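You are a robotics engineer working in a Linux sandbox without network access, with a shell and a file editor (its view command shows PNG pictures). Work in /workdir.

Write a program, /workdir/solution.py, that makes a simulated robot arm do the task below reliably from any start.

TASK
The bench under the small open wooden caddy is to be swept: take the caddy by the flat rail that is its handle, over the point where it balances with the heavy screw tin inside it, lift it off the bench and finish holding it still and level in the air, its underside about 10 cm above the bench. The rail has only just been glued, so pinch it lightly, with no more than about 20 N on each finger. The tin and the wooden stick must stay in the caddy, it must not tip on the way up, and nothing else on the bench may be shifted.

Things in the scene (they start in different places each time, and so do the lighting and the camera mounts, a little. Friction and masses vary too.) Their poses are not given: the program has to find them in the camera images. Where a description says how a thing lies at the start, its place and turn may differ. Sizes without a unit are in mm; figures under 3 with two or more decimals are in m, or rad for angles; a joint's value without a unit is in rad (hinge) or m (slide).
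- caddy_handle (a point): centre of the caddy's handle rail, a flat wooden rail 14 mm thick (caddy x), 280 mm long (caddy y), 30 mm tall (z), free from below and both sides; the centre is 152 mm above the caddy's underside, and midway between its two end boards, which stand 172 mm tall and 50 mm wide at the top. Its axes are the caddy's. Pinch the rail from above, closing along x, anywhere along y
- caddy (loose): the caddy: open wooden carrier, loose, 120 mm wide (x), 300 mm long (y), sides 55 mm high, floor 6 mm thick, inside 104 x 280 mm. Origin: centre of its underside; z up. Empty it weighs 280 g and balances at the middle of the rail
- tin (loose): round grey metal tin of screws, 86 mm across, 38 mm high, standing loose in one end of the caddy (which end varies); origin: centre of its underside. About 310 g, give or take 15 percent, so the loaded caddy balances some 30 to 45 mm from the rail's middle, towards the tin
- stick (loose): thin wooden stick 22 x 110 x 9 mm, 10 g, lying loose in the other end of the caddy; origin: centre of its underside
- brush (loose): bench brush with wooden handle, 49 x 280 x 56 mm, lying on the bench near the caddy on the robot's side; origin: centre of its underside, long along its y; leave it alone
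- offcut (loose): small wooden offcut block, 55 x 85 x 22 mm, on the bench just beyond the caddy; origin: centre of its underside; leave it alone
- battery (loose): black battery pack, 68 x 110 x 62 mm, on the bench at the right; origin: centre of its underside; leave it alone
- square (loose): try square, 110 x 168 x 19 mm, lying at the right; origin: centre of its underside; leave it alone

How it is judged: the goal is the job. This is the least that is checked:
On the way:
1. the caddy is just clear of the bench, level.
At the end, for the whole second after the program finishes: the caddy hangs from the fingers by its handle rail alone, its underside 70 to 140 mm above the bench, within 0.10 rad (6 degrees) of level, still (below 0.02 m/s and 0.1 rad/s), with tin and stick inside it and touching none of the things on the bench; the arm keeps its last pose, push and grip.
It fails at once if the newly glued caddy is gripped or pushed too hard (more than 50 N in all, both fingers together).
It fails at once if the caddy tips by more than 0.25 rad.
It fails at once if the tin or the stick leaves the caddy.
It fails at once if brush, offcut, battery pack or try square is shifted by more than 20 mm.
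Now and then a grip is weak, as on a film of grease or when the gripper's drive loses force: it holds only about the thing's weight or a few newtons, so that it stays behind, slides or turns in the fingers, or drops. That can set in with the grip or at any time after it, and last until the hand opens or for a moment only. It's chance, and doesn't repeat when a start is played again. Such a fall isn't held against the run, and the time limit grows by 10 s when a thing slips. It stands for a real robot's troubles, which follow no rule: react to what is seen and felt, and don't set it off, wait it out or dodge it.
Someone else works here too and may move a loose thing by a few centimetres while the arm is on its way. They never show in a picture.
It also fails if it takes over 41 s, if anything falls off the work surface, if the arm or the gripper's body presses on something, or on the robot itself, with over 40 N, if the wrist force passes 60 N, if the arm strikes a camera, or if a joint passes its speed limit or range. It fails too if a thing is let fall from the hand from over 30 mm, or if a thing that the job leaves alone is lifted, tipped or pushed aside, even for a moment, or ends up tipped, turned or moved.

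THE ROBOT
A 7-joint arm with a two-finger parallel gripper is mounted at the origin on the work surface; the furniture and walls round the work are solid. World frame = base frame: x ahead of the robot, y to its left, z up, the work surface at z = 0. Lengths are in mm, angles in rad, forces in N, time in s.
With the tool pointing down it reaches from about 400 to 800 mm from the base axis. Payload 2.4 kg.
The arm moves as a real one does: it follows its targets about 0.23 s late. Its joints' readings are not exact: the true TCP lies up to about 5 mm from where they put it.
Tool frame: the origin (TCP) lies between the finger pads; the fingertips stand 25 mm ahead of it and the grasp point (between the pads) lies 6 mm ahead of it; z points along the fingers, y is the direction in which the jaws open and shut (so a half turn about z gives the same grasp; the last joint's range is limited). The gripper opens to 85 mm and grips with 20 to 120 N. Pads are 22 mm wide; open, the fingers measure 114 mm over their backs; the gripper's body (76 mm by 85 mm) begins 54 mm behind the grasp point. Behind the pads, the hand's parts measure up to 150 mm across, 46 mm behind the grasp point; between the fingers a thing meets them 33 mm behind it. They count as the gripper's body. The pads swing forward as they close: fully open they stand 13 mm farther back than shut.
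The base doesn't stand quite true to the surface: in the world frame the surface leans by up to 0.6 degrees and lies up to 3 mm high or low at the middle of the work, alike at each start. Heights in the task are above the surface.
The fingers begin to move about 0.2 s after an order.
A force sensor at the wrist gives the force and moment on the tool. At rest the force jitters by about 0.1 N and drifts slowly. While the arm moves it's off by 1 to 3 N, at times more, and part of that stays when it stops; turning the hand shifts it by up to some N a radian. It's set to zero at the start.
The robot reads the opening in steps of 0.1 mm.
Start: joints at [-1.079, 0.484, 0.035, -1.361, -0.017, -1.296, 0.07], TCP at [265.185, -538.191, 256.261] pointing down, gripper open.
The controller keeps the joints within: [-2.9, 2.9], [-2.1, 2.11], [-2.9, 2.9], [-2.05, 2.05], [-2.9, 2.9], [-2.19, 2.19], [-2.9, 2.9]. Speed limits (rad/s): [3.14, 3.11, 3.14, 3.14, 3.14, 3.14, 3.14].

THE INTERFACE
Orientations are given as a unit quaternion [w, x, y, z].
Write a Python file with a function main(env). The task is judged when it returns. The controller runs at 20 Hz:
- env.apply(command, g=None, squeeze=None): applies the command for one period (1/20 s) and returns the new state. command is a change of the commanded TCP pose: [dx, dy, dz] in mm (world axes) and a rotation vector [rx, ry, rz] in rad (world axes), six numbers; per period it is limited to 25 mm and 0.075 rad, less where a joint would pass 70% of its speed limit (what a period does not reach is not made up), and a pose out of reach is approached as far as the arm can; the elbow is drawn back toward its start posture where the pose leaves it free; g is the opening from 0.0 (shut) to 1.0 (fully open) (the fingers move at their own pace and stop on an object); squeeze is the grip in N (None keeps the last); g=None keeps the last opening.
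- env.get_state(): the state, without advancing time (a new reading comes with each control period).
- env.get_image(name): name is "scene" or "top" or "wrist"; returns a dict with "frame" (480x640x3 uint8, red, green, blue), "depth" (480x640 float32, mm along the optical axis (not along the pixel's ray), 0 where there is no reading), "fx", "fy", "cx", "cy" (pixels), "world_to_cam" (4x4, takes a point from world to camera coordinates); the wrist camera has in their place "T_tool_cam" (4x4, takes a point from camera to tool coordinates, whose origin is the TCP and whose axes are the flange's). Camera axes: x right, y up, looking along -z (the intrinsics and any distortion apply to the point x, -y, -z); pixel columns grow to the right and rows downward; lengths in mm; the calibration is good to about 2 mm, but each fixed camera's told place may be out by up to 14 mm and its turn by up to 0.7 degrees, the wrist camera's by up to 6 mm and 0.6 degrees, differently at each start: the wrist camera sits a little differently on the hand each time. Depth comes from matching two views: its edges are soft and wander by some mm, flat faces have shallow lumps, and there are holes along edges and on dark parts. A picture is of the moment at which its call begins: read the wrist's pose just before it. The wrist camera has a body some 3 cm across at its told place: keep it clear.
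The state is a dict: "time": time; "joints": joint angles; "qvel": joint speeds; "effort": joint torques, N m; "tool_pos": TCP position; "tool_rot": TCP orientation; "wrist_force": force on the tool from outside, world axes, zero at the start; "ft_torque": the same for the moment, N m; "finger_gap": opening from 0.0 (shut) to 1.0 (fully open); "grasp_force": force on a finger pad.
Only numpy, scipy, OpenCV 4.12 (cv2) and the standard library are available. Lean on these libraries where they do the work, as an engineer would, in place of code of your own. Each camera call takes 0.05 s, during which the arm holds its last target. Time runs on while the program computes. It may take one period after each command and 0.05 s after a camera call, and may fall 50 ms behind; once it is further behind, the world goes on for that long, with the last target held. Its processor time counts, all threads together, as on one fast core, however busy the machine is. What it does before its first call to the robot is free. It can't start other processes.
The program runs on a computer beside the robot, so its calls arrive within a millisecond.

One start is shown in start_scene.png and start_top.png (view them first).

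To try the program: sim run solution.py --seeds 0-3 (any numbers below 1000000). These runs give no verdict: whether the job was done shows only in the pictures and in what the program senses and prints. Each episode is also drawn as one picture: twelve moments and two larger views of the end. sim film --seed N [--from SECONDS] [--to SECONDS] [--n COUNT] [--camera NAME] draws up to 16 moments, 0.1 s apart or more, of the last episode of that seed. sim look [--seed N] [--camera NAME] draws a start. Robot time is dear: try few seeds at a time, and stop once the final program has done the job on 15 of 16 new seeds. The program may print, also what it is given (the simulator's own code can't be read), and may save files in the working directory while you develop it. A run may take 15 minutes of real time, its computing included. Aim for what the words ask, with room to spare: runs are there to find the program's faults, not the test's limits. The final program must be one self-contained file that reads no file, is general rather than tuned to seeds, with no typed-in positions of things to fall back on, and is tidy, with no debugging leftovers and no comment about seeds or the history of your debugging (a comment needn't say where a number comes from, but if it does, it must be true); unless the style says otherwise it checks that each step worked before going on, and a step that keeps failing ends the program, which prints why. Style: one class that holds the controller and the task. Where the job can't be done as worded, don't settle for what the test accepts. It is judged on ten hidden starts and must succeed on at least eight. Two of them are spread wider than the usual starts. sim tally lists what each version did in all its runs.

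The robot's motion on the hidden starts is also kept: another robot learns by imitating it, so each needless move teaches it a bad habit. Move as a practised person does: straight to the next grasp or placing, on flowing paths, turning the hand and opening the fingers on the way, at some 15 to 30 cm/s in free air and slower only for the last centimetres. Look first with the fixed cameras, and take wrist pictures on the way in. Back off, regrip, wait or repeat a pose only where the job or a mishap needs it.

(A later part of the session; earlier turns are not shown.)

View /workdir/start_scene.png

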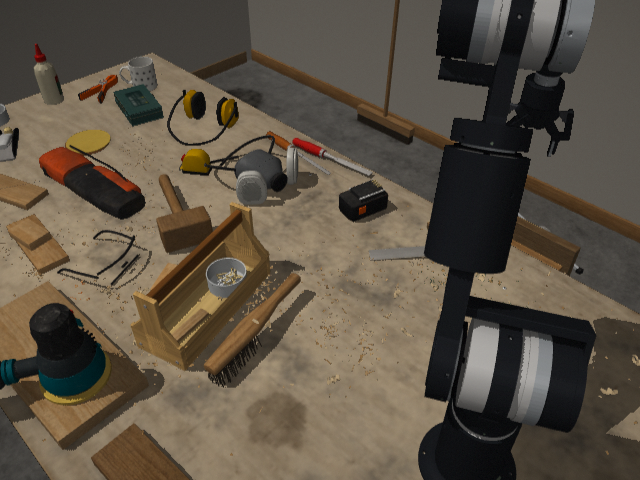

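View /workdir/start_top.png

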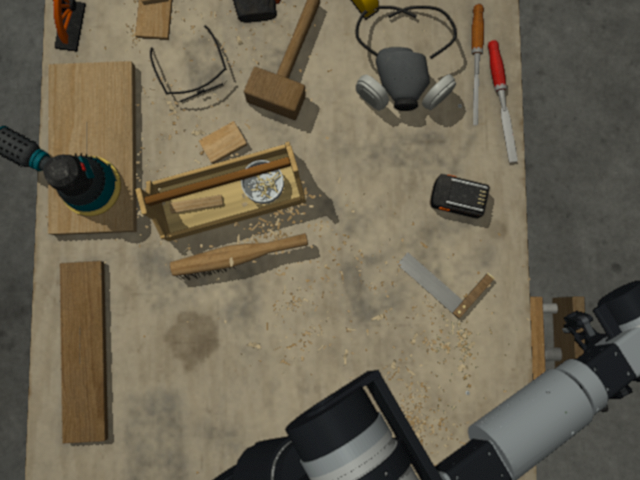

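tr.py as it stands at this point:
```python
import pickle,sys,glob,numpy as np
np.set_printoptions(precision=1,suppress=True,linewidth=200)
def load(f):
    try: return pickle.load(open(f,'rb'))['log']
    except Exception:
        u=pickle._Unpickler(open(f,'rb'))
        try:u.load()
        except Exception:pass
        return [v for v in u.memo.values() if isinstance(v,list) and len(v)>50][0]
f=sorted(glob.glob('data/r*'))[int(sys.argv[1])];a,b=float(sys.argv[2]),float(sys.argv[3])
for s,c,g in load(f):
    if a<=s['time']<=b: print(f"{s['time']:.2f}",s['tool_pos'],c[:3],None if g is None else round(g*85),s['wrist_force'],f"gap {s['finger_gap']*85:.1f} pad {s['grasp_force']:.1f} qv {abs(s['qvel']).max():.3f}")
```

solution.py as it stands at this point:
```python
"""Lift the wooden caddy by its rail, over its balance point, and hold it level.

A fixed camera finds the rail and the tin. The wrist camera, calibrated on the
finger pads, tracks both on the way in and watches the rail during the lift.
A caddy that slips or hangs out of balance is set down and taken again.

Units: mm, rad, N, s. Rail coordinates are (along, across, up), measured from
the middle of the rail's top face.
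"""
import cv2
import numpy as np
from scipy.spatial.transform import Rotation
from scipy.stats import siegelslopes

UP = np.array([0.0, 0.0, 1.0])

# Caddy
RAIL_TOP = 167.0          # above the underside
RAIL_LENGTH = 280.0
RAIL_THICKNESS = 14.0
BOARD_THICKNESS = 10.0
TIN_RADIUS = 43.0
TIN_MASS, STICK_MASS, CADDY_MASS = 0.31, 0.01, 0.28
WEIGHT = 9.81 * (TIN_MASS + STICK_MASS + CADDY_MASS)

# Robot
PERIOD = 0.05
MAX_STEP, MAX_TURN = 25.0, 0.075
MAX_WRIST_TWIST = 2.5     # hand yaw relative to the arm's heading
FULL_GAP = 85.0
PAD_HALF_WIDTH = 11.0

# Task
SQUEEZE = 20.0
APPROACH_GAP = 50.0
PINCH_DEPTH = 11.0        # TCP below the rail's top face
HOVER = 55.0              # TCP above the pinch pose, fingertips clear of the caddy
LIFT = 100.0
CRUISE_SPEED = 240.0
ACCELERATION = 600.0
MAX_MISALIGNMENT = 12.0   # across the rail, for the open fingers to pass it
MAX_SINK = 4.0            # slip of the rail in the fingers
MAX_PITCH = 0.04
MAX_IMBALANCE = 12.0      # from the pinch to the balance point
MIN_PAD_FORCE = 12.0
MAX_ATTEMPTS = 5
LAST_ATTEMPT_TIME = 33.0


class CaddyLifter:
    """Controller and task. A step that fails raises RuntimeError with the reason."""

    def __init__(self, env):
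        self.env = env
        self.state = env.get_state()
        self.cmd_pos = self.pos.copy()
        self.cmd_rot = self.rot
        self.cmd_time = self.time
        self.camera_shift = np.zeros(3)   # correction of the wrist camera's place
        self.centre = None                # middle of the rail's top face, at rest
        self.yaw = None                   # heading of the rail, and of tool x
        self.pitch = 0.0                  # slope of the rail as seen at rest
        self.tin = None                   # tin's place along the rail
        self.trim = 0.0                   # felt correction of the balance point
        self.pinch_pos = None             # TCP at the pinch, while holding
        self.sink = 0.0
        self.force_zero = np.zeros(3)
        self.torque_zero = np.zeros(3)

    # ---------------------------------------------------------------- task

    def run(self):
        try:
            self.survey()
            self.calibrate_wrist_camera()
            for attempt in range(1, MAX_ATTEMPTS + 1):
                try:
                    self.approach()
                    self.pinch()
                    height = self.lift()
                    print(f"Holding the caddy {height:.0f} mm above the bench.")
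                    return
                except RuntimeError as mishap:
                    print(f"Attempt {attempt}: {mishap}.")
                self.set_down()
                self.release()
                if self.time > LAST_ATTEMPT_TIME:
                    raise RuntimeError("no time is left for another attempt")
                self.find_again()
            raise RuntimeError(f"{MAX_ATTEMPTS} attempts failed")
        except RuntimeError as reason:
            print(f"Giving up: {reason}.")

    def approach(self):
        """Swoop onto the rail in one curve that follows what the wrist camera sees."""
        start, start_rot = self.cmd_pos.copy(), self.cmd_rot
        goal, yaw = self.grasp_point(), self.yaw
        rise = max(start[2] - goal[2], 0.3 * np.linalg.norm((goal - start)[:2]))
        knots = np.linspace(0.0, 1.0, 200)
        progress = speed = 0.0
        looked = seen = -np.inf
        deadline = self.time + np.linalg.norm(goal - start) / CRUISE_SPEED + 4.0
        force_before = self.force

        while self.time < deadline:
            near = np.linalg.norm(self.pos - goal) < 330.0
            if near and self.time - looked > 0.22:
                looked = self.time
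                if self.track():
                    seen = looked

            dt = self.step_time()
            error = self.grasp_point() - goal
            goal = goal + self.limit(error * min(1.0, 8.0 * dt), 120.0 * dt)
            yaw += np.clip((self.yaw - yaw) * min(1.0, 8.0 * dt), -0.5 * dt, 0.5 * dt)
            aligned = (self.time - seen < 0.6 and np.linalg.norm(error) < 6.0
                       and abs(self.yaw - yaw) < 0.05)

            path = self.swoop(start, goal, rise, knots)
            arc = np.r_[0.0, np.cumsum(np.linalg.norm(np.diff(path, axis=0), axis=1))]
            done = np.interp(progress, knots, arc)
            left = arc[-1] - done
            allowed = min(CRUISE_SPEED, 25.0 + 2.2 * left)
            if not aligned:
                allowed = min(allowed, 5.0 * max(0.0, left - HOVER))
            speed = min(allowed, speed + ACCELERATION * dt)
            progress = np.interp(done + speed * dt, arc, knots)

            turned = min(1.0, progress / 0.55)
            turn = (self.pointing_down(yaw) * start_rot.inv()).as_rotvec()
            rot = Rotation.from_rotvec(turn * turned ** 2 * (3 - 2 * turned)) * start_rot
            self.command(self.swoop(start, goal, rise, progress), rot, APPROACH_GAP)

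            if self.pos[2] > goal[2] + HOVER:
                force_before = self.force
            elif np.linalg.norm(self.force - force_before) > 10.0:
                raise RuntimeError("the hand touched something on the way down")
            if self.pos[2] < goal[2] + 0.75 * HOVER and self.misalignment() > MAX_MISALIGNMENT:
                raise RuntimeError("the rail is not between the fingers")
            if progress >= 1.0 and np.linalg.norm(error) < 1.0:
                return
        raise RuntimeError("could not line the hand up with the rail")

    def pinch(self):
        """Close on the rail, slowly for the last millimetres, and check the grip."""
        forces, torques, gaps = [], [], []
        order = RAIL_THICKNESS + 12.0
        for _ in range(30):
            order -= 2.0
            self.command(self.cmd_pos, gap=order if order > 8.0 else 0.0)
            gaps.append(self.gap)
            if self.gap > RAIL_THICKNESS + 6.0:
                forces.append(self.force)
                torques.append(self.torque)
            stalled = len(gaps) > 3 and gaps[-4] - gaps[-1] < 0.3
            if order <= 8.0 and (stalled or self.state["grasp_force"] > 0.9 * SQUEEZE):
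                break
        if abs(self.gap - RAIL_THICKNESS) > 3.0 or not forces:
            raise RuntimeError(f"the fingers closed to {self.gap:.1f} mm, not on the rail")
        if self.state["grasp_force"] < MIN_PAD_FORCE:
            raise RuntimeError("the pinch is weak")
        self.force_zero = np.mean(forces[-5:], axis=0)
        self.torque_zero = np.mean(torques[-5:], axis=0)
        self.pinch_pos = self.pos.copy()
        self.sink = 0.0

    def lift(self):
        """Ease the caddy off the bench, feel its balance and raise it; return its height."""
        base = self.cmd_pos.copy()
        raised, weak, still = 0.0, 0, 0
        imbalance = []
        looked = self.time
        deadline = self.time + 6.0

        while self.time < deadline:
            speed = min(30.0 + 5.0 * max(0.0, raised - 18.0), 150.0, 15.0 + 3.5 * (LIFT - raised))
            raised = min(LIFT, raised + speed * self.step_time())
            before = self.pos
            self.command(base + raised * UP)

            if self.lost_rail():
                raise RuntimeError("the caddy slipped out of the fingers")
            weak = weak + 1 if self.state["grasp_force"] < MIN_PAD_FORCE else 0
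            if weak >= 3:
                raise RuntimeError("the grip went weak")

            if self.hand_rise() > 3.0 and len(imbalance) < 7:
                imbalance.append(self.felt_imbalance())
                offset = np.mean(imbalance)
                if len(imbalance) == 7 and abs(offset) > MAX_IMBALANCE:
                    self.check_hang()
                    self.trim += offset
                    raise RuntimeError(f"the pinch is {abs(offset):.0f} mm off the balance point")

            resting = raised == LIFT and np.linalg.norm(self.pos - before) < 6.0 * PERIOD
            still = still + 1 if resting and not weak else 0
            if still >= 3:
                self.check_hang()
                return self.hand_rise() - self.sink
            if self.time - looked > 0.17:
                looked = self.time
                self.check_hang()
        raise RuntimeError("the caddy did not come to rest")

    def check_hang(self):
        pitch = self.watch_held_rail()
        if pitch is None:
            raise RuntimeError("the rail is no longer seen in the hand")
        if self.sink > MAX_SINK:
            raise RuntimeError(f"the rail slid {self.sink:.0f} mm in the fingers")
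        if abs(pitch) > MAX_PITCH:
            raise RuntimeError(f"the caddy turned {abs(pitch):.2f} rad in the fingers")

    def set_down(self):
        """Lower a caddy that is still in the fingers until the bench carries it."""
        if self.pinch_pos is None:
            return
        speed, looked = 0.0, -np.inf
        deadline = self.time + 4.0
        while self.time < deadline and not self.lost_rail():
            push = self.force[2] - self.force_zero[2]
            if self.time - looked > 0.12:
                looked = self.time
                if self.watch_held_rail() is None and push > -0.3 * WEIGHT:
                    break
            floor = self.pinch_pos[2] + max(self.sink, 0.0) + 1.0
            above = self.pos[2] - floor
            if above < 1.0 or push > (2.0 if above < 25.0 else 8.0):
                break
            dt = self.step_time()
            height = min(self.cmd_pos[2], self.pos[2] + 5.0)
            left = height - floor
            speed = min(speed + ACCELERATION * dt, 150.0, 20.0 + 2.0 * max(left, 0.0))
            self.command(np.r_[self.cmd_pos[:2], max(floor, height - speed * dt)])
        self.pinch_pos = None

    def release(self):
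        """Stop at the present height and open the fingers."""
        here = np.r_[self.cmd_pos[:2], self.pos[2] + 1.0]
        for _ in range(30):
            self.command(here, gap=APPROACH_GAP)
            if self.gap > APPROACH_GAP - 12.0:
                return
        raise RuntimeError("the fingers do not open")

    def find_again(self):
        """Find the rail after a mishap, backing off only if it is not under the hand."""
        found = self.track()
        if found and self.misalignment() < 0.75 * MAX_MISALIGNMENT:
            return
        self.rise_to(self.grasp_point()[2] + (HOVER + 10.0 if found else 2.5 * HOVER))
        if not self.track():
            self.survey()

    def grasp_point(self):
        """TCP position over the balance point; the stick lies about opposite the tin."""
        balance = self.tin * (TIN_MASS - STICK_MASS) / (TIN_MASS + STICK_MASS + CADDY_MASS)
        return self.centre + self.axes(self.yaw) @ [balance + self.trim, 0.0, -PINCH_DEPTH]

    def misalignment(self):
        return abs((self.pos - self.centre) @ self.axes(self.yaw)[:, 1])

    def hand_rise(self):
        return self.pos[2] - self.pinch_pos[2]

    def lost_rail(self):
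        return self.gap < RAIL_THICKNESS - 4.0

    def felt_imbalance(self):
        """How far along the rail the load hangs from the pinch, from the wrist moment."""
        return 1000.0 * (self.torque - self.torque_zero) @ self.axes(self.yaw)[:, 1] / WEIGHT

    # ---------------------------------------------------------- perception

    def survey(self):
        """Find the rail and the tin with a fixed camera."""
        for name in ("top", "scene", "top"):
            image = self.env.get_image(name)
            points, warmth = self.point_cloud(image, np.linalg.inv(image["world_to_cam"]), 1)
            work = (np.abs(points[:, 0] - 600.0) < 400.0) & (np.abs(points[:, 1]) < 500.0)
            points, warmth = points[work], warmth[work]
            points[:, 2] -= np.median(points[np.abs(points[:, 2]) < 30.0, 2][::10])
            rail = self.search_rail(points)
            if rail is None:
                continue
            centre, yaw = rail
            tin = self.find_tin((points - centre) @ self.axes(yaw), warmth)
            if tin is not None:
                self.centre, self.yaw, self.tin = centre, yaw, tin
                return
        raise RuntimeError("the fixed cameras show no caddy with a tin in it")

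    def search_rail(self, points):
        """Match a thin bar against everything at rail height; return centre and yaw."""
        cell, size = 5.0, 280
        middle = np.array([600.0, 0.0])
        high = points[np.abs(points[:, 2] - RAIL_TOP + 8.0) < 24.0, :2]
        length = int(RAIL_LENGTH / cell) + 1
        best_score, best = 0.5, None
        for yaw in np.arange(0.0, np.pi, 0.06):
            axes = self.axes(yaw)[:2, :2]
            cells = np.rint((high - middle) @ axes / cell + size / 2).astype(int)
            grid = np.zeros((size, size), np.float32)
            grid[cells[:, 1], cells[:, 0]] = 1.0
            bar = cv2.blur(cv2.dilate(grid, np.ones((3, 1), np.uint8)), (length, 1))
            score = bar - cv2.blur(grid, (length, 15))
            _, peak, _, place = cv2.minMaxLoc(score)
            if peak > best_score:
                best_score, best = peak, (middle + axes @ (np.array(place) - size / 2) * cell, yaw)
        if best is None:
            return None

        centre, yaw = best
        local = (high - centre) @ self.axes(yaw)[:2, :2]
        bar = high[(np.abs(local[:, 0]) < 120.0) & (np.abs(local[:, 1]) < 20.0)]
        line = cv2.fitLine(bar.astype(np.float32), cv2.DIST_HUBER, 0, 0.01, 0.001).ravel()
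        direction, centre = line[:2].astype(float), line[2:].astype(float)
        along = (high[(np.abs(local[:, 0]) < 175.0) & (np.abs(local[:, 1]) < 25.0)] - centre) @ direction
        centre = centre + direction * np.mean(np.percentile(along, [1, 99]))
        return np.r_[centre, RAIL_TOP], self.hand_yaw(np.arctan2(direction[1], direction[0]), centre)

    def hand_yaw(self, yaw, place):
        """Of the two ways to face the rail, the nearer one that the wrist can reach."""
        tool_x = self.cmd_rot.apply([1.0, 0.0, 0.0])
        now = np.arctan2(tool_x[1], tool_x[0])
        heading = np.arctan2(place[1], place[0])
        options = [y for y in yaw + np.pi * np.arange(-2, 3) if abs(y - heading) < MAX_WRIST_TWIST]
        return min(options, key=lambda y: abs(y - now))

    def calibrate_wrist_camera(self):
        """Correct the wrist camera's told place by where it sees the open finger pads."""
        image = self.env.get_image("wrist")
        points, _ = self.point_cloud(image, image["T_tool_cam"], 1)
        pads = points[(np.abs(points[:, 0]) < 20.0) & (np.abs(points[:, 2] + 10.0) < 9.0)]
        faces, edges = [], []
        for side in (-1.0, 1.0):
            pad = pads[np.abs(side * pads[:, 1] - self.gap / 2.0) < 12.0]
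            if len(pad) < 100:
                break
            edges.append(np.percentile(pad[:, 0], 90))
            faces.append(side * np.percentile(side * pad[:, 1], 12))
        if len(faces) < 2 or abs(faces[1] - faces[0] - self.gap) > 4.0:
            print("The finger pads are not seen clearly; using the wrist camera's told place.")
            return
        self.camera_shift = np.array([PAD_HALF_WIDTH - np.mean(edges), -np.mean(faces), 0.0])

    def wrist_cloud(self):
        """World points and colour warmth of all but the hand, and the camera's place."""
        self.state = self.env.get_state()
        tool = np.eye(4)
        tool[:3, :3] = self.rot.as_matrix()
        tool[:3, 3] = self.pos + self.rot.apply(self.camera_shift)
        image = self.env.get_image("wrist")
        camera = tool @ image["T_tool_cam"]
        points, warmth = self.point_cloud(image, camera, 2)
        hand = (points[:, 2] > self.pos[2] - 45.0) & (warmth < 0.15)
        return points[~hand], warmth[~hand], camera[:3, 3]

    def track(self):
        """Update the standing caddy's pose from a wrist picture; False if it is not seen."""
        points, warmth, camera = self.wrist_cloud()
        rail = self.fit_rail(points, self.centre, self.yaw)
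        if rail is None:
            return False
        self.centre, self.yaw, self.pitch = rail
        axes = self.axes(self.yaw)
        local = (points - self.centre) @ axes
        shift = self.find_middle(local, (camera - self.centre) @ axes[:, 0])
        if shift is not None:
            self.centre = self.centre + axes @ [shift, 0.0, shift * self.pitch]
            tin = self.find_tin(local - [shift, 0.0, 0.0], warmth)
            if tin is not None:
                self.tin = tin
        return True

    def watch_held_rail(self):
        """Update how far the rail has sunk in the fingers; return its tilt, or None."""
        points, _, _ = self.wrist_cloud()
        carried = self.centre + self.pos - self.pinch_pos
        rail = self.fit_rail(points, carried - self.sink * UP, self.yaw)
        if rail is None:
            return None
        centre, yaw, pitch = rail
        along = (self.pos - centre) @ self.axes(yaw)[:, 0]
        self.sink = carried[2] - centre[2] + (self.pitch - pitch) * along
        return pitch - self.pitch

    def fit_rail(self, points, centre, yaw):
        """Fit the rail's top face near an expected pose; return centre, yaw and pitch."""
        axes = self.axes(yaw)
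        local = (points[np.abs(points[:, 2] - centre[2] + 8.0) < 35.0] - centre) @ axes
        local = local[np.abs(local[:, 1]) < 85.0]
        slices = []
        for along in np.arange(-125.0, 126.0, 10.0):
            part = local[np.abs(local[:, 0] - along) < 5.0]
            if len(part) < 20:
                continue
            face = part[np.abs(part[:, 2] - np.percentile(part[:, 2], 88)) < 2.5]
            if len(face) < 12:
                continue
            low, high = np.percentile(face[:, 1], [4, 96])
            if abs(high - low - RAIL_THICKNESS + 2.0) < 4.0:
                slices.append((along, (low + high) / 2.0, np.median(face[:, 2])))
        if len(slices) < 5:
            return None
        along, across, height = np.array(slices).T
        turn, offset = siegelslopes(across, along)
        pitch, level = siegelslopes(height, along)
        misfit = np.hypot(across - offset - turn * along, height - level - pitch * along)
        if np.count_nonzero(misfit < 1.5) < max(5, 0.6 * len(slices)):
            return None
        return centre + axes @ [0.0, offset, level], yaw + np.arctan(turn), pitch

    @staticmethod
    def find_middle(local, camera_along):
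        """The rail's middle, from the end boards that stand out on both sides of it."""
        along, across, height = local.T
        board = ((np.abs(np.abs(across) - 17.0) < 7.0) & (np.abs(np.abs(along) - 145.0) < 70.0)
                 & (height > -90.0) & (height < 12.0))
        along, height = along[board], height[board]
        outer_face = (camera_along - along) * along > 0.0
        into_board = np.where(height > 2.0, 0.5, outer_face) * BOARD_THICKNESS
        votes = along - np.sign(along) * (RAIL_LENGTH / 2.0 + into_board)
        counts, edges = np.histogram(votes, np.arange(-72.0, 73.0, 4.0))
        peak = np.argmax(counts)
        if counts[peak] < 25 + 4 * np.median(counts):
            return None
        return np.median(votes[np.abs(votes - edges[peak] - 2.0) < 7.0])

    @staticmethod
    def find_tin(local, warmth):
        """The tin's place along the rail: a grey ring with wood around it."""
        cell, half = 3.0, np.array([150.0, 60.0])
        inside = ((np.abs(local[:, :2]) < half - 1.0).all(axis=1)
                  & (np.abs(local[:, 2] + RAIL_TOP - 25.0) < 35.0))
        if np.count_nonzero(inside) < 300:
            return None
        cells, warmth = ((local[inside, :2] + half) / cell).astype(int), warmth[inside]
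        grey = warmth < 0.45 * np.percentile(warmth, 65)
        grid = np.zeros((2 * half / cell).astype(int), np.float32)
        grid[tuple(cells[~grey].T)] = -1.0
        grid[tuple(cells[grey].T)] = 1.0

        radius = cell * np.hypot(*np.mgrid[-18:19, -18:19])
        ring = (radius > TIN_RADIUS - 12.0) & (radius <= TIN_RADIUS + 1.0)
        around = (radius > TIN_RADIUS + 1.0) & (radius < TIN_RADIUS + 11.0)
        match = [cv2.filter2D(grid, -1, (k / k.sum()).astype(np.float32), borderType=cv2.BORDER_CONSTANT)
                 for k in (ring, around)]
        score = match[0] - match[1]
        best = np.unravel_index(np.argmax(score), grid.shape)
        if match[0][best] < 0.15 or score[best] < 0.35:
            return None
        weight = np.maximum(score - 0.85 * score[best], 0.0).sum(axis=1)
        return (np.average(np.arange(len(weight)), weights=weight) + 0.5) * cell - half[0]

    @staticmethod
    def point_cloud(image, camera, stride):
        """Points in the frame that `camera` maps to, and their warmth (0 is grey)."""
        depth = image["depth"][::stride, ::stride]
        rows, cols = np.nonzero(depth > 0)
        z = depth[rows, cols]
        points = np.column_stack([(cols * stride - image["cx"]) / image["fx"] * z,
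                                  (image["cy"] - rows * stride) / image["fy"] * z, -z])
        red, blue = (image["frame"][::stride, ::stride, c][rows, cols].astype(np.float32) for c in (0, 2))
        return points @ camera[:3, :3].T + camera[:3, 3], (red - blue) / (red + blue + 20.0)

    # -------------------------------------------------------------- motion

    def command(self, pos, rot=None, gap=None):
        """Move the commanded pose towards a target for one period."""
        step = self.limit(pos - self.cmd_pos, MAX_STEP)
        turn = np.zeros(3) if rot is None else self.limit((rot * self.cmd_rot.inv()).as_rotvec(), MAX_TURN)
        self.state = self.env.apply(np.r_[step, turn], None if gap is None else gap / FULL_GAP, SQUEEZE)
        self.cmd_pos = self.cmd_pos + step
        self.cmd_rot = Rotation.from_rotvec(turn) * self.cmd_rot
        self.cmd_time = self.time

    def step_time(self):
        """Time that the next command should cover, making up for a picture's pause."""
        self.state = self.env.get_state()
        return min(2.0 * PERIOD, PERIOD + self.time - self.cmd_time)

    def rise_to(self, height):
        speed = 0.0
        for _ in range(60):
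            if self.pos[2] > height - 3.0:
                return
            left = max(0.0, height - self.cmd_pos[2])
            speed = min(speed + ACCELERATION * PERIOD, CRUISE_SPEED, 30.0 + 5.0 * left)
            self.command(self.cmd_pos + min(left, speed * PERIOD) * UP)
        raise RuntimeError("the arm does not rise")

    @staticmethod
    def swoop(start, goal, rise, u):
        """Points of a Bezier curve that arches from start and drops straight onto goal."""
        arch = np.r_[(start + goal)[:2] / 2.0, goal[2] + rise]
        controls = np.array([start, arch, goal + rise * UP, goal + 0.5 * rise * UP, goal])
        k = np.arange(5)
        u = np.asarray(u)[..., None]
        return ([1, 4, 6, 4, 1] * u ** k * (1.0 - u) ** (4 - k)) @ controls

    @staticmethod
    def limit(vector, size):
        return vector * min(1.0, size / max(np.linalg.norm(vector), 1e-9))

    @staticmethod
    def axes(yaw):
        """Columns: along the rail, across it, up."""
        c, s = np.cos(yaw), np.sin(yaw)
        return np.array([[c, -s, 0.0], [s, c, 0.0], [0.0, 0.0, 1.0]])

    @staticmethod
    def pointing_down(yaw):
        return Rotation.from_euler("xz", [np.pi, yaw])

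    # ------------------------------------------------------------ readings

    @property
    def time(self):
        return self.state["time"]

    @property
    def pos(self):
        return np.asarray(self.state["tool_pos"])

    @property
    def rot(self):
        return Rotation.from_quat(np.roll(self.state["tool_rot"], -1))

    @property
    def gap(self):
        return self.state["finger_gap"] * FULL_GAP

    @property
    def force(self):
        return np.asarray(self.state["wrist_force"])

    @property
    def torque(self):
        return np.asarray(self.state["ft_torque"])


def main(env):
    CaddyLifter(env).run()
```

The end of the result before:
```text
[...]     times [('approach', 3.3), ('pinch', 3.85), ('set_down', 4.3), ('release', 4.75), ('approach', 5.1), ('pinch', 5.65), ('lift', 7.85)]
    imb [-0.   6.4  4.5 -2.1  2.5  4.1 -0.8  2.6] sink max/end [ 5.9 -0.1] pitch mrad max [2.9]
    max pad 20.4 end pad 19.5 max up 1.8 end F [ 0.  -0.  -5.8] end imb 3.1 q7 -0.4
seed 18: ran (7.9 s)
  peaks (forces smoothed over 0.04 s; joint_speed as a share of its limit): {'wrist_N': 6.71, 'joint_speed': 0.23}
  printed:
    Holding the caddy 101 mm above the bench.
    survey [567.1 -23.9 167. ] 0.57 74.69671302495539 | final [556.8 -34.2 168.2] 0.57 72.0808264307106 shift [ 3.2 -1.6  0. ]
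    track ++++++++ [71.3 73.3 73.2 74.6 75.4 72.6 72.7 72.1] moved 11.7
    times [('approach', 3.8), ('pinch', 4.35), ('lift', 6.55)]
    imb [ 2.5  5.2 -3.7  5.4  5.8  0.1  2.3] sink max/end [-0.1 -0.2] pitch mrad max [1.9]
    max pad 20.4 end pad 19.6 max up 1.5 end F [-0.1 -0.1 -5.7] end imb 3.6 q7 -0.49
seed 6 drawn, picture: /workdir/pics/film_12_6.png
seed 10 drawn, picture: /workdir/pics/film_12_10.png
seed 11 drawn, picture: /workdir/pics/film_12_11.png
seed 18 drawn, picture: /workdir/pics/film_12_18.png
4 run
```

```bash
cd /workdir; cat > chk.py <<'E'
import pickle,glob,numpy as np
from scipy.spatial.transform import Rotation as R
np.set_printoptions(precision=1,suppress=True,linewidth=200)
for f in sorted(glob.glob('data/r*')):
    d=pickle.load(open(f,'rb'));L=d['log'];s0=d['ims'][0][1]
    p=s0['tool_pos']+sum(c[:3] for _,c,_ in L);r=R.from_quat(s0['tool_rot'],scalar_first=True)
    for _,c,_ in L:r=R.from_rotvec(c[3:])*r
    t=np.array([s['time'] for s,_,_ in L]);P=np.array([s['tool_pos'] for s,_,_ in L]);v=np.linalg.norm(np.diff(P,axis=0),axis=1)/np.diff(t)
    print(round(t[-1],2),P[-1]-p,(R.from_quat(L[-1][0]['tool_rot'],scalar_first=True)*r.inv()).as_rotvec()*1e3,'v',v[:80:4].round())
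E
python3 chk.py; for i in 0 1 2 3; do python3 tr.py $i 0 20 | tail -1; done
```

View /workdir/pics/film_12_10.png

```text
5.85 [-3.1 -5.8  0.4] [-0.3  1.2 21.4] v [  1.  94. 197. 235. 207. 212. 212. 211. 203.  76.  82.  88.  49.  27.   3.   2.   2.  41.  30.  50.]
7.0 [ 0.  -0.3  0.3] [-0.9  0.2 -0. ] v [  2.  95. 199. 235. 234. 241. 241. 241. 239. 239. 238. 208. 218. 219. 217. 215. 158.  96.  53.  28.]
6.55 [ 0.  -0.3  0.5] [ 0.4 -1.1 -0. ] v [  1.  93. 201. 238. 239. 240. 240. 239. 239. 208. 201. 215. 218. 214. 146.  86.  48.  21.   7.   0.]
7.85 [ 0.  -0.3  0.2] [ 0.2 -0.7 -0. ] v [  1.  93. 205. 236. 239. 240. 238. 269. 252. 253. 252. 202. 120.  65.  36.  12.   6.   3.  26.   0.]
5.85 [ 466.6 -185.6  251. ] [0. 0. 0.] None [ 2.3  1.9 -6.2] gap 13.7 pad 19.7 qv 0.004
7.00 [552.  114.  257.9] [0. 0. 0.] None [ 2.2 -2.  -5.8] gap 13.7 pad 19.6 qv 0.025
6.55 [587.1 -14.9 257.7] [0. 0. 0.] None [ 1.9 -4.6 -5.9] gap 13.7 pad 19.6 qv 0.034
7.85 [ 564.  -109.6  251.6] [0. 0. 0.] None [ 2.8  1.6 -5.7] gap 13.7 pad 19.5 qv 0.019
```

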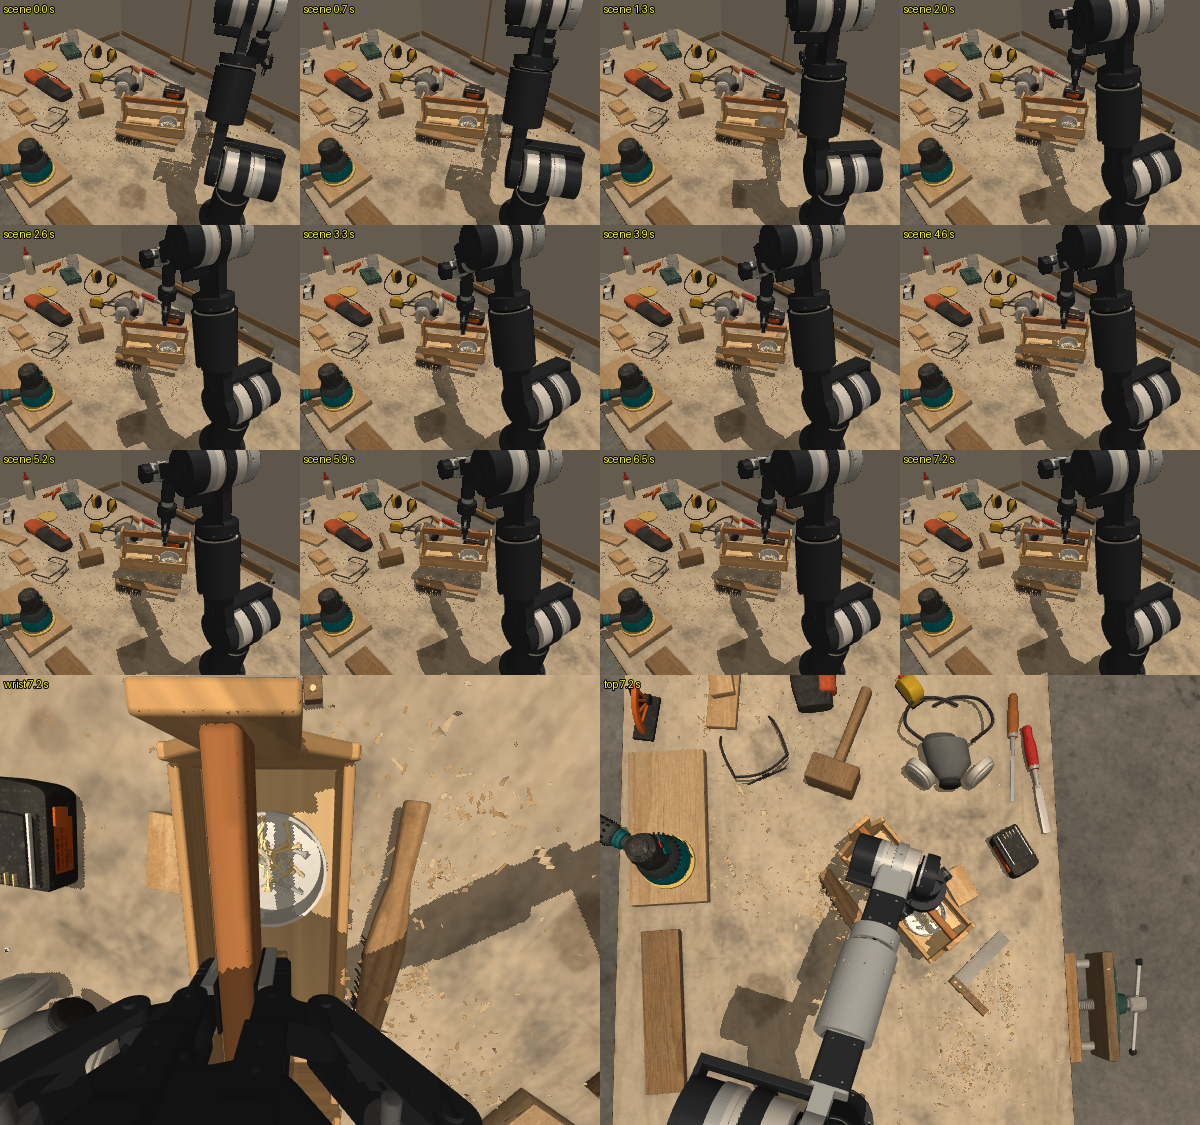

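```bash
cd /workdir; python3 - <<'E'
s=open('solution.py').read()
def r(a,b):
    global s
    assert s.count(a)==1,a
    s=s.replace(a,b)
r('''        turn = np.zeros(3) if rot is None else self.limit((rot * self.cmd_rot.inv()).as_rotvec(), MAX_TURN)
''','''        turn = np.zeros(3) if rot is None else (rot * self.cmd_rot.inv()).as_rotvec()
        # The last joint also undoes the base's swing; the controller drops what is too fast.
        swing = np.linalg.norm(step) / np.linalg.norm(self.cmd_pos[:2])
        turn = self.limit(turn, np.clip(MAX_JOINT_STEP - swing, 0.0, MAX_TURN))
''')
r('''MAX_WRIST_TWIST =''','''MAX_JOINT_STEP = 0.09
MAX_WRIST_TWIST =''')
r('''"""Of the two ways to face the rail, the nearer one that the wrist can reach."""''','''"""Of the two ways to face the rail, the one that turns hand and wrist joint least."""''')
r('''        options = [y''','''        swing = heading - np.arctan2(self.cmd_pos[1], self.cmd_pos[0])
        options = [y''')
r("key=lambda y: abs(y - now))","key=lambda y: abs(y - now) + abs(y - now - swing))")
r("rise = max(start[2] - goal[2], 0.3 * np.linalg.norm((goal - start)[:2]))","rise = max(start[2] - goal[2], min(0.4 * np.linalg.norm((goal - start)[:2]), 210.0))")
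open('solution.py','w').write(s)
E
rm data/r*
cat solution.py wrap.txt > t_drop.py; cat >> t_drop.py <<'E'
def _fault(s,c,g):
    k=s.c
    if k.pinch_pos is not None and k.hand_rise()>12 and not hasattr(s,'t0'): s.t0=k.time
    if hasattr(s,'t0') and g is None: g=0.22 if k.time-s.t0<0.25 else 0.0
    return c,g
E
cat solution.py wrap.txt > t_bal.py; cat >> t_bal.py <<'E'
def _fault(s,c,g):
    if not s.log: s.c.trim=-22.
    return c,g
E
cat solution.py wrap.txt > t_high.py; cat >> t_high.py <<'E'
def _fault(s,c,g):
    k=s.c
    if k.pinch_pos is not None and k.hand_rise()>85 and not hasattr(s,'t0'):
        s.t0=k.time; f=k.check_hang
        def once():
            k.check_hang=f; raise RuntimeError('injected alarm')
        k.check_hang=once
    return c,g
E
sim run t_drop.py --seeds 5; sim run t_bal.py --seeds 10; sim run t_high.py --seeds 14; python3 chk.py
```

```text
seed 5: ran (12.55 s)
  peaks (forces smoothed over 0.04 s; joint_speed as a share of its limit): {'wrist_N': 8.6, 'joint_speed': 0.22}
  printed:
    Attempt 1: the grip went weak.
    Attempt 2: the grip went weak.
    Holding the caddy 100 mm above the bench.
    survey [574.   53.9 167. ] 0.95 68.68114840049171 | final [568.9  50.3 161.4] 0.96 68.95988768819245 shift [-4.2 -2.2  0. ]
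    track ++++++++++++++ [68.7 68.5 68.8 73.  71.4 69.9 69.4 69.8 69.9 69.7 68.6 68.5 68.4 69. ] moved 4.4
    times [('approach', 4.15), ('pinch', 4.7), ('set_down', 5.1), ('release', 5.55), ('approach', 5.8), ('pinch', 6.35), ('set_down', 7.35), ('release', 7.8), ('approach', 8.45), ('pinch', 9.0), ('lift', 11.2)]
    imb [-1.7 -0.  -2.8 -2.2 -0.8  1.9 -2.6  0.2 -3.  -0.8 -5.  -0.6 -3.2 -4.3 -3.5] sink max/end [26.1 -0.1] pitch mrad max [3.8]
    max pad 21.8 end pad 19.6 max up 17.1 end F [-0.1  0.1 -5.6] end imb -1.8 q7 -0.75
seed 5 drawn, picture: /workdir/pics/film_13_5.png
1 run
seed 10: ran (10.35 s)
  peaks (forces smoothed over 0.04 s; joint_speed as a share of its limit): {'wrist_N': 6.83, 'joint_speed': 0.27}
  printed:
    Attempt 1: the pinch is 24 mm off the balance point.
    Holding the caddy 100 mm above the bench.
    survey [ 503.  -155.9  167. ] 0.66 -69.01985009498435 | final [ 496.5 -161.2  161.3] 0.65 -68.86050474742805 shift [3.3 2.8 0. ]
    track -+++++++++++ [-69.  -67.3 -67.3 -65.8 -66.7 -68.7 -68.9 -68.9 -68.9 -68.9 -68.9 -68.9] moved 5.1
    times [('approach', 2.85), ('pinch', 3.4), ('set_down', 5.2), ('release', 5.6), ('approach', 6.25), ('pinch', 6.8), ('lift', 9.0)]
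    imb [28.9 22.  20.7 23.7 22.1 23.8 23.7  1.3 -0.5 -1.7  0.3  1.7 -3.7 -1.5] sink max/end [ 0.1 -0.1] pitch mrad max [2.5]
    max pad 20.9 end pad 19.6 max up 2.8 end F [-0.2  0.  -6.2] end imb -0.8 q7 -0.95
seed 10 drawn, picture: /workdir/pics/film_14_10.png
1 run
seed 14: ran (12.6 s)
  peaks (forces smoothed over 0.04 s; joint_speed as a share of its limit): {'wrist_N': 6.21, 'joint_speed': 0.18}
  printed:
    Attempt 1: injected alarm.
    Holding the caddy 99 mm above the bench.
    survey [539.2  42.7 167. ] -1.18 -71.44791649152124 | final [538.   25.  165.1] -1.19 -73.45643289853474 shift [ 2.5 -2.4  0. ]
    track ++++++++++ [-71.7 -71.7 -72.9 -73.5 -74.2 -73.8 -73.5 -73.5 -73.5 -73.5] moved 16.3
    times [('approach', 4.0), ('pinch', 4.55), ('set_down', 7.95), ('release', 8.35), ('approach', 8.5), ('pinch', 9.05), ('lift', 11.25)]
    imb [2.6 5.2 2.5 6.7 9.8 0.2 5.4 2.6 0.6 4.2 0.4 2.2 3.4 4.7] sink max/end [ 0.  -0.1] pitch mrad max [3.4]
    max pad 20.8 end pad 19.6 max up 5.8 end F [ 0.1 -0.1 -5.6] end imb 4.0 q7 1.37
seed 14 drawn, picture: /workdir/pics/film_15_14.png
1 run
11.2 [ 0.1 -0.1 -0. ] [ 1.4 -0.   0.2] v [  2.  94. 194. 242. 239. 240. 240. 239. 239. 239. 239. 209. 216. 219. 225. 208. 136.  78.  43.  19.]
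9.0 [ 0.  -0.3  0.1] [ 0.6 -0.4 -0.1] v [  1.  90. 205. 236. 216. 219. 219. 218. 216. 157.  95.  54.  28.  10.   2.   7.  35.  30.   6.  44.]
11.25 [ 0.  -0.3  0. ] [-0.9  0.2 -0. ] v [  2.  95. 199. 234. 236. 240. 241. 241. 241. 239. 206. 197. 215. 219. 217. 151.  93.  50.  24.  10.]
```

```bash
cd /workdir; python3 tr.py 0 3.6 9.3; echo; python3 tr.py 2 6 8.7
```

```text
3.60 [583.7  76.7 213.3] [ -0.1   0.5 -11.4] 50 [-1.6 -5.3 -0.9] gap 50.0 pad 0.0 qv 0.297
3.65 [584.3  78.2 205.9] [ 0.   0.2 -4.5] 50 [-1.4 -5.1 -0.9] gap 50.0 pad 0.0 qv 0.280
3.70 [585.2  79.  199.2] [ 0.   0.1 -4.1] 50 [-0.8 -5.4 -0.1] gap 50.0 pad 0.0 qv 0.299
3.75 [585.8  79.5 192.7] [ 0.   0.1 -3.6] 50 [-0.9 -6.2 -0.1] gap 50.0 pad 0.0 qv 0.268
3.85 [586.   79.5 180.9] [ 0.1  0.  -6.3] 50 [-1.2 -6.5 -0.9] gap 50.0 pad 0.0 qv 0.195
3.90 [586.1  79.3 176.4] [ 0.   0.  -2.5] 50 [-1.2 -5.8 -0.8] gap 50.0 pad 0.0 qv 0.173
3.95 [586.4  79.3 172.5] [ 0.   0.  -2.2] 50 [-1.5 -5.9  0.1] gap 50.0 pad 0.0 qv 0.172
4.00 [586.7  79.2 168.8] [ 0.  0. -2.] 50 [-0.7 -5.7 -0.2] gap 50.0 pad 0.0 qv 0.152
4.10 [586.7  79.1 162.3] [ 0.3  0.  -3.5] 50 [-1.3 -5.9 -0. ] gap 50.0 pad 0.0 qv 0.109
4.15 [586.6  79.1 159.8] [ 0.   0.  -1.2] 50 [-1.4 -6.3 -0.2] gap 50.0 pad 0.0 qv 0.095
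4.20 [586.7  79.3 157.7] [0. 0. 0.] 24 [-1.3 -6.1  0.1] gap 50.0 pad 0.0 qv 0.095
4.25 [586.8  79.4 155.7] [0. 0. 0.] 22 [-1.1 -5.6  0.1] gap 50.0 pad 0.0 qv 0.099
4.30 [586.8  79.5 154. ] [0. 0. 0.] 20 [-1.5 -6.   0.1] gap 50.0 pad 0.0 qv 0.100
4.35 [586.7  79.5 152.7] [0. 0. 0.] 18 [-1.  -5.9  0.1] gap 50.0 pad 0.0 qv 0.102
4.40 [586.5  79.5 151.8] [0. 0. 0.] 16 [-0.8 -6.   0. ] gap 44.1 pad 0.0 qv 0.104
4.45 [586.1  79.4 151.1] [0. 0. 0.] 14 [-1.  -5.6  0.2] gap 36.8 pad 0.0 qv 0.099
4.50 [585.8  79.4 150.6] [0. 0. 0.] 12 [-1.2 -5.8 -0.2] gap 29.4 pad 0.0 qv 0.098
4.55 [585.8  79.5 150.4] [0. 0. 0.] 10 [-1.1 -6.   0. ] gap 21.8 pad 0.0 qv 0.096
4.60 [586.   79.5 150.5] [0. 0. 0.] 0 [-1.2 -6.   0.1] gap 16.4 pad 0.0 qv 0.097
4.65 [586.2  79.7 150.5] [0. 0. 0.] 0 [-1.9 -5.9 -0.2] gap 14.1 pad 0.8 qv 0.093
4.70 [586.2  79.6 150.6] [0. 0. 0.] 0 [-2.1 -6.2 -0.1] gap 13.8 pad 20.2 qv 0.095
4.75 [586.2  79.6 150.6] [0.  0.  1.5] None [-2.6 -6.4  1.2] gap 13.8 pad 20.4 qv 0.090
4.80 [586.2  79.6 150.6] [0.  0.  1.5] None [-2.6 -6.3 -0.4] gap 13.8 pad 20.2 qv 0.086
4.85 [586.3  79.7 150.7] [0.  0.  1.5] None [-2.1 -5.9 -2.6] gap 13.8 pad 19.5 qv 0.085
4.90 [586.5  79.8 151.1] [0.  0.  1.5] None [-1.9 -5.6 -1.9] gap 13.8 pad 19.9 qv 0.081
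5.00 [586.8  79.9 152.7] [0. 0. 3.] None [-2.3 -5.3 -0.8] gap 14.0 pad 8.0 qv 0.068
5.05 [586.8  80.  153.6] [0.  0.  1.5] None [-2.1 -5.2 -1. ] gap 14.0 pad 7.5 qv 0.057
5.10 [586.8  79.9 154.9] [0.  0.  1.5] None [-1.6 -4.9 -1. ] gap 14.0 pad 7.3 qv 0.062
5.20 [586.7  79.9 158.3] [ 0.   0.  -6.5] 50 [-2.5 -5.1 -0.5] gap 13.9 pad 6.7 qv 0.061
5.25 [586.9  79.9 159.8] [0. 0. 0.] 50 [-2.6 -5.1 -0. ] gap 13.9 pad 6.9 qv 0.053
5.30 [587.   79.9 160.1] [0. 0. 0.] 50 [-0.9 -5.2 -0.1] gap 14.0 pad 7.5 qv 0.059
5.35 [587.   79.8 160. ] [0. 0. 0.] 50 [-2.3 -5.   0.8] gap 14.0 pad 7.9 qv 0.063
5.40 [587.4  79.6 159.6] [0. 0. 0.] 50 [-1.1 -6.  -0.3] gap 19.8 pad 0.0 qv 0.070
5.45 [587.4  79.4 158.8] [0. 0. 0.] 50 [-1.  -6.1 -0.3] gap 27.1 pad 0.0 qv 0.071
5.50 [587.1  79.3 158.1] [0. 0. 0.] 50 [-1. -6. -0.] gap 34.6 pad 0.0 qv 0.066
5.55 [586.8  79.2 157.4] [0. 0. 0.] 50 [-0.9 -6.2 -0.5] gap 42.0 pad 0.0 qv 0.066
5.70 [586.8  79.4 156.6] [ 1.   0.  -3.4] 50 [-1.  -6.2 -0.3] gap 50.0 pad 0.0 qv 0.043
5.75 [586.9  79.5 156.4] [ 0.   0.  -1.5] 50 [-1.  -6.   0.1] gap 50.0 pad 0.0 qv 0.038
5.80 [587.2  79.6 155.9] [-0.   0.  -0.6] 50 [-1.1 -6.2  0.4] gap 50.0 pad 0.0 qv 0.045
5.85 [587.4  79.7 154.8] [0. 0. 0.] 24 [-0.9 -6.3  0.5] gap 50.0 pad 0.0 qv 0.050
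5.90 [587.5  79.7 153.5] [0. 0. 0.] 22 [-1.2 -6.1  0. ] gap 50.0 pad 0.0 qv 0.057
5.95 [587.5  79.7 152.4] [0. 0. 0.] 20 [-1.3 -6.  -0.1] gap 50.0 pad 0.0 qv 0.058
6.00 [587.5  79.6 151.6] [0. 0. 0.] 18 [-1.2 -6.1 -0. ] gap 50.0 pad 0.0 qv 0.061
6.05 [587.5  79.6 151.2] [0. 0. 0.] 16 [-0.9 -5.9 -0.4] gap 44.1 pad 0.0 qv 0.055
6.10 [587.6  79.6 151. ] [0. 0. 0.] 14 [-1.2 -5.8 -0.1] gap 36.8 pad 0.0 qv 0.057
6.15 [587.7  79.6 151. ] [0. 0. 0.] 12 [-1.1 -6.   0. ] gap 29.4 pad 0.0 qv 0.058
6.20 [587.8  79.7 150.9] [0. 0. 0.] 10 [-1.3 -6.  -0.2] gap 21.8 pad 0.0 qv 0.056
6.25 [587.8  79.7 150.9] [0. 0. 0.] 0 [-1.  -6.  -0.1] gap 16.4 pad 0.0 qv 0.056
6.30 [587.7  79.9 150.9] [0. 0. 0.] 0 [-1.4 -5.6  1.5] gap 14.1 pad 1.7 qv 0.051
6.35 [587.8  79.8 151. ] [0. 0. 0.] 0 [-1.4 -5.9  0.4] gap 13.8 pad 20.6 qv 0.052
6.40 [587.8  79.8 151. ] [0.  0.  1.5] None [-1.2 -5.8  1.6] gap 13.8 pad 20.8 qv 0.052
6.45 [587.8  79.8 151. ] [0.  0.  1.5] None [-1.6 -6.1  0.8] gap 13.8 pad 20.8 qv 0.049
6.50 [587.7  79.9 151. ] [0.  0.  1.5] None [-1.9 -5.9 -1.3] gap 13.8 pad 20.0 qv 0.048
6.55 [587.6  79.9 151.2] [0.  0.  1.5] None [-1.6 -5.8 -4.4] gap 13.7 pad 19.5 qv 0.047
6.65 [587.5  79.7 152.3] [0. 0. 3.] None [-0.9 -6.  -5.5] gap 13.7 pad 19.5 qv 0.057
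6.70 [587.4  79.6 153. ] [0.  0.  1.5] None [-1.1 -5.9 -5.5] gap 13.7 pad 19.5 qv 0.054
6.75 [587.4  79.6 154.2] [0.  0.  1.5] None [-1.1 -6.5 -5.8] gap 13.7 pad 19.5 qv 0.063
6.85 [587.6  79.7 157.8] [0. 0. 3.] None [-0.9 -5.7 -5.9] gap 13.7 pad 19.5 qv 0.057
6.90 [587.8  79.7 159.6] [0.  0.  1.5] None [-1.2 -5.8 -5.9] gap 13.7 pad 19.6 qv 0.057
6.95 [587.8  79.7 161.3] [0.  0.  1.5] None [-0.9 -5.6 -5.9] gap 13.7 pad 19.6 qv 0.070
7.05 [587.8  79.7 164.8] [0. 0. 3.] 19 [-1.3 -6.1 -5.5] gap 13.7 pad 19.5 qv 0.062
7.10 [587.9  79.7 166.3] [0.  0.  2.2] 19 [-1.1 -6.1 -5.6] gap 13.7 pad 19.6 qv 0.058
7.15 [587.8  79.7 167.8] [0.  0.  2.8] 19 [-1.5 -5.9 -5.6] gap 13.7 pad 19.5 qv 0.074
7.25 [588.   79.6 171.8] [0. 0. 7.] 19 [-1.2 -6.3  0.2] gap 18.3 pad 0.0 qv 0.079
7.30 [588.5  79.6 174.4] [0.  0.  5.3] 0 [-0.3 -6.4 -0.4] gap 18.7 pad 0.0 qv 0.112
7.35 [588.3  79.6 177. ] [0.  0.  6.6] 0 [-1.  -5.8 -0.2] gap 18.7 pad 0.0 qv 0.148
7.45 [588.   79.6 184.5] [  0.    0.  -17.4] 50 [-1.5 -6.4 -0.2] gap 18.7 pad 0.0 qv 0.168
7.50 [588.6  79.6 188.2] [0. 0. 0.] 50 [-0.6 -6.  -5. ] gap 13.0 pad 15.8 qv 0.044
7.55 [588.7  79.8 188.7] [0. 0. 0.] 50 [-2.1 -6.  -5.2] gap 12.7 pad 19.5 qv 0.030
7.60 [588.8  80.1 187.4] [0. 0. 0.] 50 [-5.3 -5.9 17.1] gap 12.7 pad 21.8 qv 0.036
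7.65 [589.   80.  185.7] [0. 0. 0.] 50 [-1.1 -6.  -0.4] gap 18.6 pad 0.0 qv 0.108
7.70 [588.8  79.9 183.5] [0. 0. 0.] 50 [-1.1 -6.3 -0.5] gap 25.9 pad 0.0 qv 0.050
7.75 [588.3  79.7 181.6] [0. 0. 0.] 50 [-1.2 -5.8 -0.5] gap 33.4 pad 0.0 qv 0.039
7.80 [588.   79.6 180.3] [0. 0. 0.] 50 [-1.4 -5.8  0. ] gap 40.8 pad 0.0 qv 0.038
7.95 [587.9  79.6 179. ] [ 0.4 -1.3 -5.5] 50 [-1.2 -5.9 -0.2] gap 50.0 pad 0.0 qv 0.020
8.00 [588.   79.6 178.8] [ 0.  -0.1 -3.7] 50 [-1.2 -5.8  0.2] gap 50.0 pad 0.0 qv 0.034
8.05 [588.3  79.6 177.9] [ 0.  -0.1 -3.3] 50 [-0.9 -5.8  0.3] gap 50.0 pad 0.0 qv 0.078
8.15 [588.4  78.9 173.2] [ 0.  -0.2 -5.9] 50 [-1.  -6.3  0. ] gap 50.0 pad 0.0 qv 0.093
8.20 [588.2  78.5 170.4] [ 0.  -0.  -2.3] 50 [-1.5 -6.  -0.1] gap 50.0 pad 0.0 qv 0.103
8.25 [588.2  78.3 167.5] [ 0. -0. -2.] 50 [-1.1 -5.5  0.2] gap 50.0 pad 0.0 qv 0.125
8.30 [588.2  78.2 164.5] [-0.  -0.  -1.8] 50 [-1.  -5.8  0.2] gap 50.0 pad 0.0 qv 0.113
8.40 [588.1  78.  159.1] [ 0.3  0.3 -3.2] 50 [-1.  -5.9 -0.6] gap 50.0 pad 0.0 qv 0.089
8.45 [588.   78.  157.1] [ 0.  0. -0.] 50 [-1.1 -5.9 -0.1] gap 50.0 pad 0.0 qv 0.080
8.50 [588.2  78.  155.3] [0. 0. 0.] 24 [-1.2 -5.8 -0. ] gap 50.0 pad 0.0 qv 0.072
8.55 [588.3  78.1 153.8] [0. 0. 0.] 22 [-1.  -5.7 -0.2] gap 50.0 pad 0.0 qv 0.051
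8.60 [588.4  78.2 152.7] [0. 0. 0.] 20 [-1.2 -5.5 -0. ] gap 50.0 pad 0.0 qv 0.041
8.65 [588.4  78.3 151.9] [0. 0. 0.] 18 [-1.  -5.7 -0. ] gap 50.0 pad 0.0 qv 0.024
8.70 [588.5  78.3 151.5] [0. 0. 0.] 16 [-0.8 -5.9 -0.2] gap 44.1 pad 0.0 qv 0.024
8.75 [588.5  78.3 151.3] [0. 0. 0.] 14 [-0.9 -6.  -0. ] gap 36.8 pad 0.0 qv 0.024
8.80 [588.5  78.3 151.1] [0. 0. 0.] 12 [-1.  -5.9 -0. ] gap 29.4 pad 0.0 qv 0.024
8.85 [588.4  78.3 150.9] [0. 0. 0.] 10 [-1.1 -6.2  0.2] gap 21.8 pad 0.0 qv 0.026
8.90 [588.4  78.3 150.8] [0. 0. 0.] 0 [-1.2 -6.   0.2] gap 16.4 pad 0.0 qv 0.025
8.95 [588.2  78.4 150.7] [0. 0. 0.] 0 [-2.  -5.2  2.2] gap 14.1 pad 1.3 qv 0.022
9.00 [588.2  78.4 150.7] [0. 0. 0.] 0 [ 0.  -5.2  3.1] gap 13.8 pad 20.9 qv 0.022
9.05 [588.2  78.4 150.8] [0.  0.  1.5] 0 [-0.1 -5.6  3.1] gap 13.8 pad 20.7 qv 0.024
9.10 [588.2  78.4 150.8] [0.  0.  1.5] 0 [-0.9 -5.9  2.5] gap 13.8 pad 20.6 qv 0.020
9.15 [588.2  78.4 150.8] [0.  0.  1.5] 0 [-1.5 -5.7 -0.1] gap 13.8 pad 20.2 qv 0.019
9.20 [588.   78.4 150.9] [0.  0.  1.5] 0 [-1.4 -5.7 -3.2] gap 13.7 pad 19.5 qv 0.031
9.30 [587.7  78.2 151.7] [0. 0. 3.] 0 [-1.3 -6.1 -5.3] gap 13.7 pad 19.5 qv 0.053

6.05 [525.   58.8 234.7] [0.  0.  4.7] None [-0.1 -0.3 -4.8] gap 13.7 pad 19.6 qv 0.194
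6.10 [525.1  58.8 238.7] [0.  0.  1.5] None [ 0.4  0.5 -5.4] gap 13.7 pad 19.6 qv 0.165
6.15 [524.9  58.8 242. ] [0.  0.  1.3] None [-0.1  0.2 -5.7] gap 13.7 pad 19.6 qv 0.162
6.25 [524.6  58.8 247.2] [0.  0.  1.7] None [ 0.2  0.3 -5.4] gap 13.7 pad 19.6 qv 0.097
6.30 [524.6  58.7 249.1] [0. 0. 0.] None [-0.3  0.1 -5.5] gap 13.7 pad 19.6 qv 0.080
6.35 [524.6  58.7 250.6] [0. 0. 0.] None [-0.4  0.3 -5.2] gap 13.7 pad 19.6 qv 0.069
6.45 [524.5  58.8 252.6] [ 0.  0. -6.] None [ 0.   0.5 -5.6] gap 13.7 pad 19.6 qv 0.032
6.50 [524.6  58.7 253.1] [ 0.   0.  -4.5] None [ 0.2 -0.  -5.3] gap 13.7 pad 19.6 qv 0.030
6.60 [525.2  58.8 252.2] [  0.   0. -15.] None [-0.1  0.  -4.9] gap 13.7 pad 19.6 qv 0.125
6.65 [525.7  58.9 250.1] [ 0.   0.  -7.5] None [ 0.4  0.3 -3.9] gap 13.7 pad 19.6 qv 0.165
6.75 [525.7  59.  239.4] [  0.   0. -15.] None [ 0.5  0.9 -5.5] gap 13.7 pad 19.6 qv 0.263
6.80 [524.9  58.8 232.6] [ 0.   0.  -6.1] None [-0.2 -0.2 -5.9] gap 13.7 pad 19.6 qv 0.265
6.90 [524.7  58.8 218. ] [  0.    0.  -10.9] None [ 0.1  0.3 -6.7] gap 13.7 pad 19.6 qv 0.304
6.95 [524.3  58.7 211.3] [ 0.   0.  -4.4] None [-0.7  0.3 -6.3] gap 13.7 pad 19.6 qv 0.271
7.05 [524.6  58.8 199. ] [ 0.   0.  -7.9] None [-0.   0.1 -6.2] gap 13.7 pad 19.6 qv 0.258
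7.10 [524.4  58.8 193.8] [ 0.   0.  -3.2] None [-0.4  0.3 -5.6] gap 13.7 pad 19.6 qv 0.214
7.20 [524.6  58.8 184.5] [ 0.   0.  -5.7] None [ 0.3  0.1 -6.1] gap 13.7 pad 19.6 qv 0.194
7.25 [524.5  58.8 180.6] [ 0.   0.  -2.3] None [ 0.1  0.1 -5.7] gap 13.7 pad 19.6 qv 0.161
7.35 [524.7  58.8 173.8] [ 0.   0.  -4.1] None [-0.1  0.3 -5.4] gap 13.7 pad 19.6 qv 0.144
7.40 [524.6  58.8 171. ] [ 0.   0.  -1.6] None [-0.1 -0.1 -5.5] gap 13.7 pad 19.6 qv 0.120
7.50 [524.7  58.8 166. ] [ 0.   0.  -2.9] None [-0.1 -0.1 -5.3] gap 13.7 pad 19.6 qv 0.104
7.55 [524.6  58.8 164. ] [ 0.   0.  -1.2] None [-0.3  0.1 -5.5] gap 13.7 pad 19.6 qv 0.081
7.65 [524.7  58.8 160.4] [ 0.   0.  -0.6] None [-0.2  0.5 -5.8] gap 13.7 pad 19.6 qv 0.077
7.70 [524.6  58.8 158.9] [0. 0. 0.] None [ 0.1  0.  -5.8] gap 13.7 pad 19.6 qv 0.054
7.80 [524.5  58.8 157. ] [0. 0. 0.] None [-0.3  0.1 -5.5] gap 13.7 pad 19.6 qv 0.030
7.85 [524.5  58.8 156.5] [0. 0. 0.] None [-0.2  0.  -5.4] gap 13.7 pad 19.6 qv 0.023
7.95 [524.6  58.8 156. ] [0. 0. 0.] None [ 0.   0.2 -5.4] gap 13.7 pad 19.6 qv 0.021
8.00 [524.6  58.8 155.9] [0.  0.  1.8] 50 [-0.   0.3 -5.5] gap 13.7 pad 19.6 qv 0.017
8.05 [524.5  58.7 155.8] [0. 0. 0.] 50 [ 0.1  0.2 -5.7] gap 13.7 pad 19.6 qv 0.019
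8.10 [524.4  58.7 155.8] [0. 0. 0.] 50 [ 0.1  0.2 -5.4] gap 13.7 pad 19.6 qv 0.022
8.15 [524.3  58.7 155.8] [0. 0. 0.] 50 [-0.1  0.1 -5.5] gap 13.7 pad 19.6 qv 0.023
8.20 [524.3  58.6 156.1] [0. 0. 0.] 50 [ 0.1  0.5 -0.1] gap 19.6 pad 0.0 qv 0.024
8.25 [524.4  58.6 156.4] [0. 0. 0.] 50 [ 0.1  0.1 -0.1] gap 26.9 pad 0.0 qv 0.025
8.30 [524.5  58.6 156.8] [0. 0. 0.] 50 [-0.1  0.1  0.3] gap 34.4 pad 0.0 qv 0.023
8.35 [524.6  58.6 157. ] [0. 0. 0.] 50 [-0.3  0.4  0.3] gap 41.8 pad 0.0 qv 0.021
8.50 [524.6  58.7 157.4] [ 0.1  0.  -3. ] 50 [-0.2  0.2  0.1] gap 50.0 pad 0.0 qv 0.018
8.55 [524.6  58.7 157.5] [0. 0. 0.] 24 [ 0.2  0.3 -0.2] gap 50.0 pad 0.0 qv 0.010
8.60 [524.5  58.7 157.4] [0. 0. 0.] 22 [-0.2  0.2  0.2] gap 50.0 pad 0.0 qv 0.013
8.65 [524.6  58.8 157. ] [0. 0. 0.] 20 [-0.3  0.2  0. ] gap 50.0 pad 0.0 qv 0.029
8.70 [524.8  58.8 156.4] [0. 0. 0.] 18 [0.1 0.2 0.2] gap 50.0 pad 0.0 qv 0.026
```

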